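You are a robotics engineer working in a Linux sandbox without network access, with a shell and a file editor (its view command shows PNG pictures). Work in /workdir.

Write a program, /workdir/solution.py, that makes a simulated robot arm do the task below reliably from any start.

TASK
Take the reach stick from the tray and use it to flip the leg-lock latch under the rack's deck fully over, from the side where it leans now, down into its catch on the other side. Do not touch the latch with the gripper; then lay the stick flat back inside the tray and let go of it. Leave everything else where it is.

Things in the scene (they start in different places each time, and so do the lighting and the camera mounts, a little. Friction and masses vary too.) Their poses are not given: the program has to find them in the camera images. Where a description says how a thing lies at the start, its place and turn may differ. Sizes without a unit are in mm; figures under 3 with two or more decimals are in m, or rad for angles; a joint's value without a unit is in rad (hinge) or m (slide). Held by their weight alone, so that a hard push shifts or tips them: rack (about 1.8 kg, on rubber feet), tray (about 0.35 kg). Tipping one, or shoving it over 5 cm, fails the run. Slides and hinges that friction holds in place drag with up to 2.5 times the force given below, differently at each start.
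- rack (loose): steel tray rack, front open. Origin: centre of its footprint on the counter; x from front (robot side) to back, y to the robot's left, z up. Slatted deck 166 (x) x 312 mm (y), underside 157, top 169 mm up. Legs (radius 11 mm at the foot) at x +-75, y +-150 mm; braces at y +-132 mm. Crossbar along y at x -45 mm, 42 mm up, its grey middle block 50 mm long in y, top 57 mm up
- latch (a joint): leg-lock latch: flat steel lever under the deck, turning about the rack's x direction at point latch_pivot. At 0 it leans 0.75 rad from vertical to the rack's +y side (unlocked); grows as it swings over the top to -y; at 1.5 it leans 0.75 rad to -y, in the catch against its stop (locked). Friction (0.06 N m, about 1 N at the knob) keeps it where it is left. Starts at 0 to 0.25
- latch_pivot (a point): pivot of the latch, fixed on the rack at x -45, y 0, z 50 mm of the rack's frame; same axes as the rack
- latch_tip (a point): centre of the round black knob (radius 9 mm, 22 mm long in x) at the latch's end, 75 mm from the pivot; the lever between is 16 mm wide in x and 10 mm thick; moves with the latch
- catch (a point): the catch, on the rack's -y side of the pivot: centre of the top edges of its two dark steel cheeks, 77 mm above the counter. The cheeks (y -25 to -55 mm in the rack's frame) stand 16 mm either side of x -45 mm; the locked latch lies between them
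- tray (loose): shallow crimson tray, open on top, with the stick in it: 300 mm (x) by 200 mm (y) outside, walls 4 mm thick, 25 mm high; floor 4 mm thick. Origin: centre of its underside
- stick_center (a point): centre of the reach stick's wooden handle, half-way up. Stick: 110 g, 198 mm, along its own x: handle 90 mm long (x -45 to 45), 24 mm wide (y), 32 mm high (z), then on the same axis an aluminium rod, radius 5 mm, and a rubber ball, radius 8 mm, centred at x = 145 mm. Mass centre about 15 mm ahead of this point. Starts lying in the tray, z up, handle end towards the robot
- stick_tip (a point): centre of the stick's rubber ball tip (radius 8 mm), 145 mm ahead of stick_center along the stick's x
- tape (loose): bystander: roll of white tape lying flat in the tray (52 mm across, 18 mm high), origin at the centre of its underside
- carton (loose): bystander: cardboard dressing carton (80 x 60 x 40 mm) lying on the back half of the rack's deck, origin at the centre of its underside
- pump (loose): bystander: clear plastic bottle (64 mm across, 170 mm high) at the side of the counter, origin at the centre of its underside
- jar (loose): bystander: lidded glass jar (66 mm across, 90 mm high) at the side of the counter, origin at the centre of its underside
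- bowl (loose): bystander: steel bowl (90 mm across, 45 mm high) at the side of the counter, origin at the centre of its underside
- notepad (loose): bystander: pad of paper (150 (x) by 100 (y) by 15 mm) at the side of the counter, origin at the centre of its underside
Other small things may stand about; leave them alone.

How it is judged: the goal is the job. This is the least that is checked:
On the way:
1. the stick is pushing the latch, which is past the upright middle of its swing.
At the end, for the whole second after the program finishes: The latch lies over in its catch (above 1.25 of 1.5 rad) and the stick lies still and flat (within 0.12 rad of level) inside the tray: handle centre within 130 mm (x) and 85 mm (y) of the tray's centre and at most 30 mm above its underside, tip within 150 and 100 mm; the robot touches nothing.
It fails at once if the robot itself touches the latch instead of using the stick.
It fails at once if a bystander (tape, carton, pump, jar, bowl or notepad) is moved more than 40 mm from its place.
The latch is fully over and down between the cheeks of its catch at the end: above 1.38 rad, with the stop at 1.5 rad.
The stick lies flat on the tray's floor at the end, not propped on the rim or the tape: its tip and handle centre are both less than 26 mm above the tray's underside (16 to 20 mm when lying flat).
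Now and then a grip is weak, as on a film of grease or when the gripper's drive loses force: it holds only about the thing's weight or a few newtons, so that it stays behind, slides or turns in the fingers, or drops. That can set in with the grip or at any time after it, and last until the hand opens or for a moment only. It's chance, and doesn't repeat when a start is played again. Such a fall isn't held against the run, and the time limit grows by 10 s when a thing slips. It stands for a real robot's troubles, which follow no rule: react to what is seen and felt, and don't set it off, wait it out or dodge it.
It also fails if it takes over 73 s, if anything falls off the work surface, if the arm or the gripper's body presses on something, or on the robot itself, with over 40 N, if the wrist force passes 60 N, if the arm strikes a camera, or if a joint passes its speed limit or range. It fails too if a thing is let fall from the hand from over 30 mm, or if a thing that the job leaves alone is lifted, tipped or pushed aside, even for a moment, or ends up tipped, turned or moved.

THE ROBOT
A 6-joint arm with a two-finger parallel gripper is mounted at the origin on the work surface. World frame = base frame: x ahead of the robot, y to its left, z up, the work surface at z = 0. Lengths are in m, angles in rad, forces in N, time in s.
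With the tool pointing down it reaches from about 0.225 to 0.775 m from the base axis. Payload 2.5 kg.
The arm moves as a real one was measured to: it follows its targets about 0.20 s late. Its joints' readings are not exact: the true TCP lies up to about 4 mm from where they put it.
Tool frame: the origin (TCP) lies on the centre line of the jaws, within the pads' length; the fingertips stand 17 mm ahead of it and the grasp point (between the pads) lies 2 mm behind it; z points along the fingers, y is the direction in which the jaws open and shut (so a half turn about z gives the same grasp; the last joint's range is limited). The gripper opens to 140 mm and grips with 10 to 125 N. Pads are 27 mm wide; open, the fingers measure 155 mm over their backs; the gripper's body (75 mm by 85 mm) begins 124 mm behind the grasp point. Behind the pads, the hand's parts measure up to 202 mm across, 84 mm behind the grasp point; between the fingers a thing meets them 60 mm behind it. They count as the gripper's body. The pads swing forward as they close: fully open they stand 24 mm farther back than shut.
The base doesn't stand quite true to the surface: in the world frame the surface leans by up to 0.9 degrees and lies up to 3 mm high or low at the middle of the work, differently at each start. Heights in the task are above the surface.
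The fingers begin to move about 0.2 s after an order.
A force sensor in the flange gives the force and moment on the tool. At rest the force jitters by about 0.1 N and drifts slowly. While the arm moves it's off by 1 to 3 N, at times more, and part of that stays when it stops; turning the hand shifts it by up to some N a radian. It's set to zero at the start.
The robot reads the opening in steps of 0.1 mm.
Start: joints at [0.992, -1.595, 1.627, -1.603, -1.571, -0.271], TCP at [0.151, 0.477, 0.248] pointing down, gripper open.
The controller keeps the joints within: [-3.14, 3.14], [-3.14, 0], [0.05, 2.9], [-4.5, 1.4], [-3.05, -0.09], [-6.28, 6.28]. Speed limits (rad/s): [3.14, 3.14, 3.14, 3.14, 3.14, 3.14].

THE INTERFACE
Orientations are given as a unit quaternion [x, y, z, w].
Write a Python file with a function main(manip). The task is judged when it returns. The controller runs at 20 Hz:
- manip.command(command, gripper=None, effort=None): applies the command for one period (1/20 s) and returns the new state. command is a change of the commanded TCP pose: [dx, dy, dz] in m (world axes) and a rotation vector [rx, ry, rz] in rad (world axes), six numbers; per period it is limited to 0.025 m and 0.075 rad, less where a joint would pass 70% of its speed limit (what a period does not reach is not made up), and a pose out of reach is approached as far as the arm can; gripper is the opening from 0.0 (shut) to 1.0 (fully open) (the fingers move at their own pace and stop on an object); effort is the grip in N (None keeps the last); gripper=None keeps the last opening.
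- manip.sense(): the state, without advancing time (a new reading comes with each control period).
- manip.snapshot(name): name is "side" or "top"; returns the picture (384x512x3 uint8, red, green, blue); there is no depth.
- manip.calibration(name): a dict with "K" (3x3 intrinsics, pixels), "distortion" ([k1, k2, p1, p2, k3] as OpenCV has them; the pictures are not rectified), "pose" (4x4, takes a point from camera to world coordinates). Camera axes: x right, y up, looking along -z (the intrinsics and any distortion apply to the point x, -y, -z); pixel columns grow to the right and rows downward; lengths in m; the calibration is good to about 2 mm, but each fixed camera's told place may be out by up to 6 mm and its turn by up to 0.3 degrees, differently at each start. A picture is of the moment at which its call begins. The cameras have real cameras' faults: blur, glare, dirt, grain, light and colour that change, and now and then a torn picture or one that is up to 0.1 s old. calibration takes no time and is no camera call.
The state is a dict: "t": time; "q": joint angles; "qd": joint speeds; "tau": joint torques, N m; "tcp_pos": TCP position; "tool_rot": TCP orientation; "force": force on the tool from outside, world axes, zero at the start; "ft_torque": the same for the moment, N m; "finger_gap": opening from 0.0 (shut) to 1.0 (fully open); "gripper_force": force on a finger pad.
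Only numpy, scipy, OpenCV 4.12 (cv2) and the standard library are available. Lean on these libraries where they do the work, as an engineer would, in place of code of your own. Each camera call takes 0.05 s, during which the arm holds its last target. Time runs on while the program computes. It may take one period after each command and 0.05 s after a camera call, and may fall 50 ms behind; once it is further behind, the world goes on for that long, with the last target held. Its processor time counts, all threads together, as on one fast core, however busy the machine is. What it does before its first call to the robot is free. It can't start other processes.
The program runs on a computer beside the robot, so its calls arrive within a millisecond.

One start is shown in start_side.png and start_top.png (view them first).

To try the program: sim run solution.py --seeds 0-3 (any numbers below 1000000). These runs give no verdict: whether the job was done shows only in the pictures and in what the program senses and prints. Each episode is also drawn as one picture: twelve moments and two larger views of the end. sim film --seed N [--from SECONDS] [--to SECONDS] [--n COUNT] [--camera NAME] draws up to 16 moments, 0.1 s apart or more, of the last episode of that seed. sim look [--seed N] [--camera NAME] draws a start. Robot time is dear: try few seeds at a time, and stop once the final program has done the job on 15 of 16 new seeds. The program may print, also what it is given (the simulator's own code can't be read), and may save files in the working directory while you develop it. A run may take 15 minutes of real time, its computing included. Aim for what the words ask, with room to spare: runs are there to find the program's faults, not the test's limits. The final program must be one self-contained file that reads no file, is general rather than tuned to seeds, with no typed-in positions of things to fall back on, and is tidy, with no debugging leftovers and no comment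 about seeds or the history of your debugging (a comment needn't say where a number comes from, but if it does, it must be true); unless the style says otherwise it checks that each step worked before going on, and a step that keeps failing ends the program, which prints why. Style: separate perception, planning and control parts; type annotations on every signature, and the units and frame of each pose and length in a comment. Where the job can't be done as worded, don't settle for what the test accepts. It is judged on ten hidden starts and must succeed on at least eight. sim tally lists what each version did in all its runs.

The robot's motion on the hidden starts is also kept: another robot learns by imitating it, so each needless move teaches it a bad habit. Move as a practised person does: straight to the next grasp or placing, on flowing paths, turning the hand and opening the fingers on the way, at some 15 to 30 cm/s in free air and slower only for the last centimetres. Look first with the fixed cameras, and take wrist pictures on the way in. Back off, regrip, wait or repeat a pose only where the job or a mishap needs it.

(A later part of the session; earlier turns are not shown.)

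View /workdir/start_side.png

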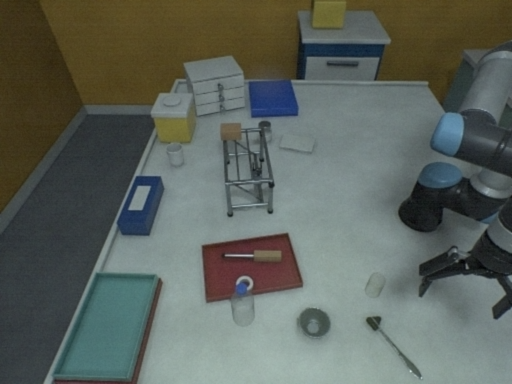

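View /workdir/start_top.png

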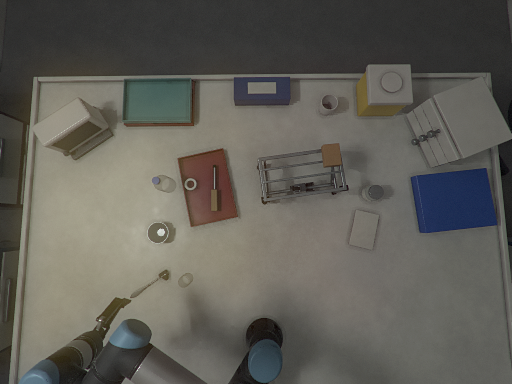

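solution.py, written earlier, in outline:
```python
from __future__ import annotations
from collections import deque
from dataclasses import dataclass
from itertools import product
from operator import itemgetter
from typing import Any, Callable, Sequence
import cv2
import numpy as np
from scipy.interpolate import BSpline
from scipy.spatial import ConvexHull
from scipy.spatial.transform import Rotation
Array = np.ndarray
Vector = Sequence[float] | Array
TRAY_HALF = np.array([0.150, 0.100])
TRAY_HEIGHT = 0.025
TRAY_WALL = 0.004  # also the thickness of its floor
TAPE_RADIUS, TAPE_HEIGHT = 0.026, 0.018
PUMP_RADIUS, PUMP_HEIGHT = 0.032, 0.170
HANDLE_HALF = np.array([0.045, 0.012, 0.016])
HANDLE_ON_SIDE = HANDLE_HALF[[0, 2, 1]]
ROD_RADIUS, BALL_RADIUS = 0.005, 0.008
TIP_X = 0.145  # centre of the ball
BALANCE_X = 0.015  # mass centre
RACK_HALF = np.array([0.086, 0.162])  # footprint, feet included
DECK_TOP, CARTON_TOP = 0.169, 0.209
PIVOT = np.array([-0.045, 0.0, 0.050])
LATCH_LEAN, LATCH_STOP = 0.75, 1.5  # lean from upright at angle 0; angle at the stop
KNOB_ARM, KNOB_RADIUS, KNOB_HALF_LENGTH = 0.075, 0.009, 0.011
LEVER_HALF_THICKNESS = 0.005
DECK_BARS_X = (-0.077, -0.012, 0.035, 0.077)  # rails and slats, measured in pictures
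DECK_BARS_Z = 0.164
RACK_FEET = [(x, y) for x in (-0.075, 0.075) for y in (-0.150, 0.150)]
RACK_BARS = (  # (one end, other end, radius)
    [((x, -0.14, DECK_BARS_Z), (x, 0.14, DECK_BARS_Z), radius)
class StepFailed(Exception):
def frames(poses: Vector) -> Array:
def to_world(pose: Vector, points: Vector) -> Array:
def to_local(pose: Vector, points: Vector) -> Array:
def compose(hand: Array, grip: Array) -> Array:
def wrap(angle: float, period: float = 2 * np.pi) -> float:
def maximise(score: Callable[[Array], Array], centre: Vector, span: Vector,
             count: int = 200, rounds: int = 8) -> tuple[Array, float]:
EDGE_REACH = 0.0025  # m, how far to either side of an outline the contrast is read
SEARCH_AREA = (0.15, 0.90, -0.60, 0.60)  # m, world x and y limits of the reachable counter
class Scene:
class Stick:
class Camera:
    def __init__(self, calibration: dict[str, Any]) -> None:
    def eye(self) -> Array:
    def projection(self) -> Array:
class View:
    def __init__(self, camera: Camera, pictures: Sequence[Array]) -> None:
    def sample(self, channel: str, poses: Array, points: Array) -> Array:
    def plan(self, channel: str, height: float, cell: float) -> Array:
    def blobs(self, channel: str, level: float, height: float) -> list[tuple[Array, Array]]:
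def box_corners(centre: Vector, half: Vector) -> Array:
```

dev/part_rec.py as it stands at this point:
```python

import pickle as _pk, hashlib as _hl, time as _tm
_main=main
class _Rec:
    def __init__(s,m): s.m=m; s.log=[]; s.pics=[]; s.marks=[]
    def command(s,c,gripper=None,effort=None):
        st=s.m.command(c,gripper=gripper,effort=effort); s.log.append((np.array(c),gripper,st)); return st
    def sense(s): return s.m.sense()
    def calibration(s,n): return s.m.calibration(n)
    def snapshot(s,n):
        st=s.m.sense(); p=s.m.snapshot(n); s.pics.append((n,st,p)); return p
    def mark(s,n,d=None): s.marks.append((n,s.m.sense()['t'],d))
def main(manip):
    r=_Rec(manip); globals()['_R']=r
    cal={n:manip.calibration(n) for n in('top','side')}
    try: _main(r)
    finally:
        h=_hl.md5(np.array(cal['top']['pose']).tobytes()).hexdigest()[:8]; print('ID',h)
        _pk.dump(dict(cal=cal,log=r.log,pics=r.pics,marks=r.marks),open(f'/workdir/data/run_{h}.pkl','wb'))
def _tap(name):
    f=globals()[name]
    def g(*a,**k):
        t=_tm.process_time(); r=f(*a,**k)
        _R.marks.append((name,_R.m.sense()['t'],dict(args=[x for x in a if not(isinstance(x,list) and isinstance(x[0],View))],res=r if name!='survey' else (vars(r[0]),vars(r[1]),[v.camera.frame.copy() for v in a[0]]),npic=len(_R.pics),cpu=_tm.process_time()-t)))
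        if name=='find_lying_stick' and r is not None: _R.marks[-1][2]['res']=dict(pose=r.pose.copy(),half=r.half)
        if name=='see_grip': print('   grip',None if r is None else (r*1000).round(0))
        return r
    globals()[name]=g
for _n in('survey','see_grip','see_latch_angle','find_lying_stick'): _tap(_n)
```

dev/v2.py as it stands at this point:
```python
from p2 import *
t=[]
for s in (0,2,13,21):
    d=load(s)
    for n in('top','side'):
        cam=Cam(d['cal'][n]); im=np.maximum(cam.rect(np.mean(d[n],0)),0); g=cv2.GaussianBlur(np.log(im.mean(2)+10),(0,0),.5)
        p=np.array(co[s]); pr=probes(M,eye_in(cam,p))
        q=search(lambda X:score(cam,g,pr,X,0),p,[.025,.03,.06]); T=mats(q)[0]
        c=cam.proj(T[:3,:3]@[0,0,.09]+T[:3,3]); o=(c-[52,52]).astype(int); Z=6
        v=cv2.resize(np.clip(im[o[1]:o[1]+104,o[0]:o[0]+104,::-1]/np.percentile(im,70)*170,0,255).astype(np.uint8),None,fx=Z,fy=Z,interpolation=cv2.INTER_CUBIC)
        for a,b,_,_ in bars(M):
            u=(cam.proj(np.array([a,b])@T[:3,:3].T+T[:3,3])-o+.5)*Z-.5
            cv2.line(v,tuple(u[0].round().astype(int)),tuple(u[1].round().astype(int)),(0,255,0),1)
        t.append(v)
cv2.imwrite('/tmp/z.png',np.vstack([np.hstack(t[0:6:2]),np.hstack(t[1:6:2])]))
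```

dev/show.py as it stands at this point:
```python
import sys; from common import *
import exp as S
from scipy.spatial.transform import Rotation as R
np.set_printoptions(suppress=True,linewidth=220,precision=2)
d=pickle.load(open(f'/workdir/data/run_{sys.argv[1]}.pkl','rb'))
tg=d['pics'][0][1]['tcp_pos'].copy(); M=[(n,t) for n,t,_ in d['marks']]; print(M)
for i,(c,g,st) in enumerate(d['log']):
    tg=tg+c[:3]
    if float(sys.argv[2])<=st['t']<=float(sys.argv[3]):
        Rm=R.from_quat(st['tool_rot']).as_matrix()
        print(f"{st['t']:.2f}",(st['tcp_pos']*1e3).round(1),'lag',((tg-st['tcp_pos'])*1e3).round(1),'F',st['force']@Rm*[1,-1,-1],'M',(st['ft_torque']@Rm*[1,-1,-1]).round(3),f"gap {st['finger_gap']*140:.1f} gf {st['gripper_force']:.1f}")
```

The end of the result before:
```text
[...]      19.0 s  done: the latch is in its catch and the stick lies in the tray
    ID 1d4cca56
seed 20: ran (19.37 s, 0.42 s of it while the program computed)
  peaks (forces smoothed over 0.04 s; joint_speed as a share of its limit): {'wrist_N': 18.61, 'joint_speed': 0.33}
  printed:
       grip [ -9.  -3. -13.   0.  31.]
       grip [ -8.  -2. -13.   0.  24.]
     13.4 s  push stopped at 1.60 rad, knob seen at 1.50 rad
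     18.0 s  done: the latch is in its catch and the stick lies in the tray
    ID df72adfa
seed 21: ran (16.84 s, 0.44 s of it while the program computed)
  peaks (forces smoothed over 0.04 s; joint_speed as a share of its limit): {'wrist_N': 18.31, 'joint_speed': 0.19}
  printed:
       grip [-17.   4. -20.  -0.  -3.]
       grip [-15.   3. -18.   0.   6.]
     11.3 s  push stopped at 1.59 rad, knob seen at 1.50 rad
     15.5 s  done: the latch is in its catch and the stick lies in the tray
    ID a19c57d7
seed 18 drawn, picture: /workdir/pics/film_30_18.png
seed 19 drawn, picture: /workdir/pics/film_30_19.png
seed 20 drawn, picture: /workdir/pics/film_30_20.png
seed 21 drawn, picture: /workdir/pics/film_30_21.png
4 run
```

```bash
cd /workdir/dev; cat > rec.py <<'E'
import sys,pickle,cv2,numpy as np; sys.path.insert(0,'/workdir'); import solution as S
from scipy.spatial.transform import Rotation as R
np.set_printoptions(suppress=True,linewidth=220,precision=3)
class U(pickle.Unpickler):
    def find_class(s,m,n): return getattr(S,n) if n in('Scene','Stick') else super().find_class(m,n)
def load(h): return U(open(f'/workdir/data/run_{h}.pkl','rb')).load()
def scene(d):
    sc,st,fr=[m for m in d['marks'] if m[0]=='survey'][0][2]['res']; cams=[S.Camera(d['cal'][n]) for n in('top','side')]
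    for c,f in zip(cams,fr): c.frame=f
    return S.Scene(**sc),S.Stick(**st),cams
def views(d,cams,npic): return [S.View(c,[d['pics'][npic-2+i][2]]) for i,c in enumerate(cams)]
def pr(c,p): h=np.asarray(p)@c.projection[:,:3].T+c.projection[:,3]; return h[...,:2]/h[...,2:]
def tile(c,im,pose,extra=None,W=80,Z=3,txt=''):
    im=cv2.remap(im,*c.maps,cv2.INTER_CUBIC); o=np.clip((pr(c,S.to_world(pose,(.08,0,0)))-W/2).astype(int),0,(512-W,384-W))
    v=cv2.resize(np.clip(im[o[1]:o[1]+W,o[0]:o[0]+W,::-1]/np.percentile(im,70)*190,0,255).astype(np.uint8),None,fx=Z,fy=Z,interpolation=cv2.INTER_CUBIC)
    for P,col in((S.to_world(pose,[(x,0,0) for x in(-.045,.045,.1,.145)]),(0,255,0)),(extra,(0,0,255))):
        if P is not None:
            for u in (pr(c,P)-o+.5)*Z-.5: cv2.circle(v,tuple(u.round().astype(int)),1,col,-1)
    cv2.putText(v,txt,(2,12),0,.4,(0,255,255)); return v
E
sed -i 's/^_main=main/_main=main/; s/if not(isinstance(x,list) and isinstance(x\[0\],View))\]/if isinstance(x,np.ndarray)]/' part_rec.py
sed -i "s/(vars(r\[0\]),vars(r\[1\])/(dict(vars(r[0])),dict(vars(r[1]))/" part_rec.py
cat > v4.py <<'E'
from rec import *
rows=[]
for h in sys.argv[1:]:
    d=load(h); sc,st,cams=scene(d); row=[]
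    for n,t,m in d['marks']:
        if n=='see_grip': pose=S.compose(m['args'][0],m['res'] if m['res'] is not None else m['args'][1])
        elif n=='find_lying_stick' and m['npic']>6: pose=m['res']['pose'] if m['res'] else m['args'][-1]
        else: continue
        V=views(d,cams,m['npic']); ev=S.StickModel(V,pose,S.HANDLE_HALF).evidence(pose[None])[...,0]
        print(h,n,round(t,1),'cpu',round(m['cpu'],3),m['res'] is not None,pose,ev.ravel().round(2),S.stick_room(sc,pose[None],S.HANDLE_HALF))
        row+=[tile(c,d['pics'][m['npic']-2+i][2],pose,S.to_world(sc.rack,[S.PIVOT+(0,-.075*np.sin(.75),.075*np.cos(.75))]),txt=f'{h[:4]} {t:.1f}') for i,c in enumerate(cams)]
    while len(row)%8: row.append(row[0]*0)
    rows+=[np.hstack(row[i:i+8]) for i in range(0,len(row),8)]
cv2.imwrite('/tmp/z.png',np.vstack(rows))
E
python3 v4.py 8d68312b 1d4cca56 df72adfa a19c57d7
cat > show.py <<'E'
from rec import *
np.set_printoptions(precision=2)
d=load(sys.argv[1]); tg=d['pics'][0][1]['tcp_pos'].copy()
for i,(c,g,st) in enumerate(d['log']):
    tg=tg+c[:3]
    if float(sys.argv[2])<=st['t']<=float(sys.argv[3]):
        Rm=R.from_quat(st['tool_rot']).as_matrix()
        print(f"{st['t']:.2f}",(st['tcp_pos']*1e3).round(1),'lag',((tg-st['tcp_pos'])*1e3).round(1),'F',(st['force']@Rm*[1,-1,-1]).round(1),'M',(st['ft_torque']@Rm*[1,-1,-1]).round(2),f"gap {st['finger_gap']*140:.1f} gf {st['gripper_force']:.1f}")
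E
python3 show.py 8d68312b 14.8 17
```

View /tmp/z.png

```text
8d68312b see_grip 8.5 cpu 0.077 True [ 0.393  0.335  0.086 -0.438  0.04 ] [0.76 0.59 1.27 0.65 0.47 1.18] [-0.386]
8d68312b see_grip 13.2 cpu 0.082 True [ 0.353  0.235  0.106 -0.438 -0.001] [0.49 0.5  1.37 0.62 0.6  1.12] [-0.28]
8d68312b find_lying_stick 17.7 cpu 0.055 True [ 0.481 -0.131  0.03  -0.347 -0.224] [0.32 0.9  0.89 0.38 0.31 0.17] [0.022]
8d68312b find_lying_stick 21.4 cpu 0.058 True [ 0.486 -0.125  0.02  -0.344  0.   ] [0.99 1.12 1.09 0.3  0.09 0.  ] [0.015]
1d4cca56 see_grip 9.2 cpu 0.083 True [ 0.384  0.411  0.086 -0.526  0.044] [0.62 1.1  1.31 0.66 0.89 1.15] [-0.503]
1d4cca56 see_grip 13.8 cpu 0.08 True [ 0.337  0.319  0.106 -0.525  0.029] [0.58 0.39 1.42 0.62 0.73 1.02] [-0.412]
1d4cca56 find_lying_stick 19.0 cpu 0.059 True [ 0.616 -0.106  0.016 -0.32   0.   ] [0.01 0.51 0.31 0.36 0.32 0.02] [0.027]
df72adfa see_grip 8.5 cpu 0.082 True [ 0.395  0.258  0.083 -0.147  0.031] [0.84 0.47 1.37 0.9  0.81 1.22] [-0.453]
df72adfa see_grip 13.4 cpu 0.083 True [ 0.376  0.158  0.103 -0.146 -0.007] [0.38 0.63 1.37 0.98 0.87 1.24] [-0.368]
df72adfa find_lying_stick 18.0 cpu 0.062 True [ 0.517 -0.242  0.02  -0.035  0.   ] [0.98 0.94 0.92 0.86 0.65 0.54] [0.034]
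a19c57d7 see_grip 6.5 cpu 0.08 True [ 0.448 -0.127  0.076 -0.12  -0.003] [0.46 0.41 1.29 0.63 0.48 1.07] [-0.185]
a19c57d7 see_grip 11.3 cpu 0.081 True [ 0.439 -0.236  0.106 -0.12   0.009] [0.99 0.46 1.45 0.67 0.39 1.03] [-0.292]
a19c57d7 find_lying_stick 15.5 cpu 0.059 True [ 0.532  0.09   0.02  -0.094  0.   ] [0.   0.62 1.02 0.76 1.21 0.63] [0.042]
14.81 [423.3 -69.4  94.3] lag [ 35.9 -38.7 -11.5] F [ 2.7  3.1 -0.8] M [ 0.    0.01 -0.14] gap 21.2 gf 58.5
14.86 [432.6 -79.4  91.7] lag [ 36.  -38.  -12.1] F [ 2.6  3.8 -1. ] M [-0.    0.01 -0.15] gap 21.2 gf 58.5
14.91 [442.  -89.2  89. ] lag [ 35.  -36.4 -12.4] F [ 3.7  3.2 -2.3] M [-0.    0.   -0.15] gap 21.2 gf 58.5
14.96 [451.3 -98.8  86.1] lag [ 32.9 -33.7 -12.4] F [ 3.2  2.9 -1.5] M [-0.   -0.04 -0.15] gap 21.2 gf 58.5
15.01 [ 460.2 -108.    83.1] lag [ 29.9 -30.2 -12.2] F [ 3.3  2.3 -2.2] M [-0.02 -0.07 -0.13] gap 21.2 gf 58.5
15.06 [ 468.6 -116.4   80.1] lag [ 26.3 -26.2 -11.8] F [ 5.3  2.  -0.7] M [-0.02 -0.11 -0.15] gap 21.2 gf 58.5
15.11 [ 476.1 -123.9   77.1] lag [ 22.1 -21.8 -11.3] F [ 4.4  2.1 -0.5] M [-0.02 -0.11 -0.16] gap 21.2 gf 58.5
15.16 [ 482.6 -130.3   74.1] lag [ 17.4 -17.  -10.8] F [ 5.   2.6 -1.4] M [-0.04 -0.15 -0.15] gap 21.2 gf 58.5
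15.21 [ 488.  -135.6   71.2] lag [ 12.4 -12.  -10.5] F [ 4.4  2.6 -1. ] M [-0.04 -0.16 -0.16] gap 21.2 gf 58.5
15.26 [ 492.1 -139.7   68.4] lag [  8.2  -7.9 -11.6] F [ 3.9  3.  -1.6] M [-0.02 -0.15 -0.15] gap 21.2 gf 58.5
15.31 [ 495.1 -142.6   65.6] lag [  5.3  -5.1 -12.8] F [ 4.4  2.9 -1.2] M [-0.04 -0.14 -0.15] gap 21.2 gf 58.5
15.36 [ 497.  -144.5   62.5] lag [  3.3  -3.2 -13.4] F [ 4.4  2.6 -1.2] M [-0.01 -0.09 -0.15] gap 21.2 gf 58.5
15.41 [ 498.3 -145.7   59.1] lag [  2.1  -1.9 -12.2] F [ 3.6  2.7 -1.3] M [-0.02 -0.06 -0.15] gap 21.2 gf 58.5
15.46 [ 499.  -146.4   55.7] lag [  1.3  -1.2 -10.6] F [ 3.4  2.8 -0.9] M [ 0.02 -0.04 -0.16] gap 21.2 gf 58.5
15.51 [ 499.5 -146.9   52.6] lag [ 0.9 -0.8 -9.2] F [ 3.5  3.3 -0.9] M [-0.   -0.01 -0.17] gap 21.2 gf 58.5
15.56 [ 499.8 -147.1   49.9] lag [ 0.6 -0.5 -8.3] F [ 3.3  3.5 -0.8] M [ 0.02 -0.   -0.14] gap 21.2 gf 58.5
15.61 [ 500.  -147.3   47.6] lag [ 0.4 -0.3 -7.7] F [ 3.8  2.9 -1.1] M [ 0.02  0.   -0.16] gap 21.2 gf 58.5
15.66 [ 500.1 -147.4   45.4] lag [ 0.3 -0.2 -7.3] F [ 3.6  2.9 -1.5] M [ 0.02  0.   -0.15] gap 21.2 gf 58.5
15.71 [ 500.1 -147.5   43.4] lag [ 0.2 -0.1 -7. ] F [ 3.9  3.  -1. ] M [ 0.02  0.01 -0.15] gap 21.2 gf 58.5
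15.76 [ 500.2 -147.5   41.5] lag [ 0.1 -0.1 -6.3] F [ 4.   2.9 -1.4] M [ 0.02  0.02 -0.16] gap 21.2 gf 58.5
15.81 [ 500.2 -147.6   39.7] lag [ 0.1 -0.1 -5.2] F [ 4.   2.9 -0.9] M [ 0.02  0.01 -0.16] gap 21.2 gf 58.5
15.86 [ 500.2 -147.6   38.2] lag [ 0.1 -0.1 -4.3] F [ 3.1  2.8 -0.5] M [ 0.02  0.   -0.15] gap 21.2 gf 58.5
15.91 [ 500.2 -147.6   36.8] lag [ 0.1 -0.1 -3.7] F [ 3.3  2.7 -0.6] M [ 0.01  0.01 -0.16] gap 21.2 gf 58.5
15.96 [ 500.2 -147.6   35.7] lag [ 0.1 -0.1 -3.3] F [ 3.6  3.  -0.3] M [ 0.02 -0.01 -0.17] gap 21.2 gf 58.5
16.01 [ 500.2 -147.6   34.8] lag [ 0.1 -0.1 -3. ] F [ 3.8  2.9 -0.5] M [ 0.03  0.01 -0.16] gap 21.2 gf 58.5
16.06 [ 500.2 -147.6   33.9] lag [ 0.1 -0.1 -2.8] F [ 3.6  3.3 -0.5] M [ 0.03  0.   -0.17] gap 21.2 gf 58.5
16.11 [ 500.2 -147.6   33.1] lag [ 0.1 -0.1 -2.8] F [ 3.7  3.3 -0.6] M [ 0.02  0.02 -0.17] gap 21.2 gf 58.5
16.16 [ 500.4 -147.7   32.6] lag [-0.1  0.1 -3. ] F [-1.3  3.1 17.4] M [ 0.12  1.72 -0.15] gap 21.2 gf 60.2
16.21 [ 500.8 -147.9   32.5] lag [-0.4  0.2  0.1] F [-3.8  3.1 26.4] M [ 0.15  2.61 -0.15] gap 21.2 gf 61.1
16.26 [ 501.  -148.    32.6] lag [-0.6  0.3  0.1] F [-3.   3.2 23.6] M [ 0.14  2.31 -0.15] gap 21.2 gf 60.8
16.31 [ 500.9 -148.    32.7] lag [-0.5  0.3 -0. ] F [ 0.8  3.  13.9] M [ 0.09  0.96 -0.17] gap 21.2 gf 60.0
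16.36 [ 500.9 -148.    32.7] lag [-0.5  0.3 -0.1] F [3.8 3.  7.6] M [ 0.09  0.08 -0.17] gap 21.2 gf 59.3
16.41 [ 500.9 -147.9   32.7] lag [-0.5  0.3 -0.1] F [5.  2.9 4.3] M [ 0.06 -0.39 -0.16] gap 21.2 gf 59.0
16.46 [ 500.5 -147.8   32.5] lag [-0.1  0.1  0.1] F [3.5 3.1 0.3] M [ 0.02  0.05 -0.16] gap 31.0 gf 0.0
16.51 [ 500.4 -147.7   32.5] lag [-0.   0.   0.1] F [3.6 3.  0.4] M [ 0.01  0.02 -0.17] gap 43.5 gf 0.0
16.56 [ 500.4 -147.7   32.5] lag [-0.   0.   0.1] F [3.7 3.  0.4] M [ 0.02  0.01 -0.16] gap 55.7 gf 0.0
16.61 [ 500.4 -147.7   32.6] lag [-0.   0.   1.9] F [3.6 2.8 0.1] M [ 0.01  0.01 -0.17] gap 58.0 gf 0.0
16.66 [ 500.3 -147.7   32.7] lag [ 0.1 -0.   3.6] F [ 3.7  2.6 -0.1] M [ 0.01  0.03 -0.16] gap 58.0 gf 0.0
16.71 [ 500.3 -147.7   33.3] lag [ 0.1 -0.   6.8] F [ 4.   2.9 -0.1] M [-0.01  0.03 -0.18] gap 58.0 gf 0.0
16.76 [ 500.3 -147.7   34.5] lag [ 0.1 -0.  11.3] F [ 3.6  2.5 -1. ] M [-0.    0.   -0.17] gap 58.0 gf 0.0
16.81 [ 500.3 -147.6   36.5] lag [ 0.1 -0.1 16.6] F [ 3.8  2.7 -1.7] M [-0.    0.01 -0.17] gap 58.0 gf 0.0
16.86 [ 500.3 -147.6   39.7] lag [ 0.1 -0.1 22.3] F [ 3.6  2.1 -1.4] M [-0.02  0.01 -0.15] gap 58.0 gf 0.0
16.91 [ 500.3 -147.6   44.3] lag [ 0.1 -0.1 28.3] F [ 3.1  2.9 -2. ] M [-0.01  0.   -0.16] gap 58.0 gf 0.0
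16.96 [ 500.3 -147.7   50.4] lag [ 0.1 -0.  32.8] F [ 1.8  3.  -1.8] M [-0.01  0.01 -0.17] gap 58.0 gf 0.0
```

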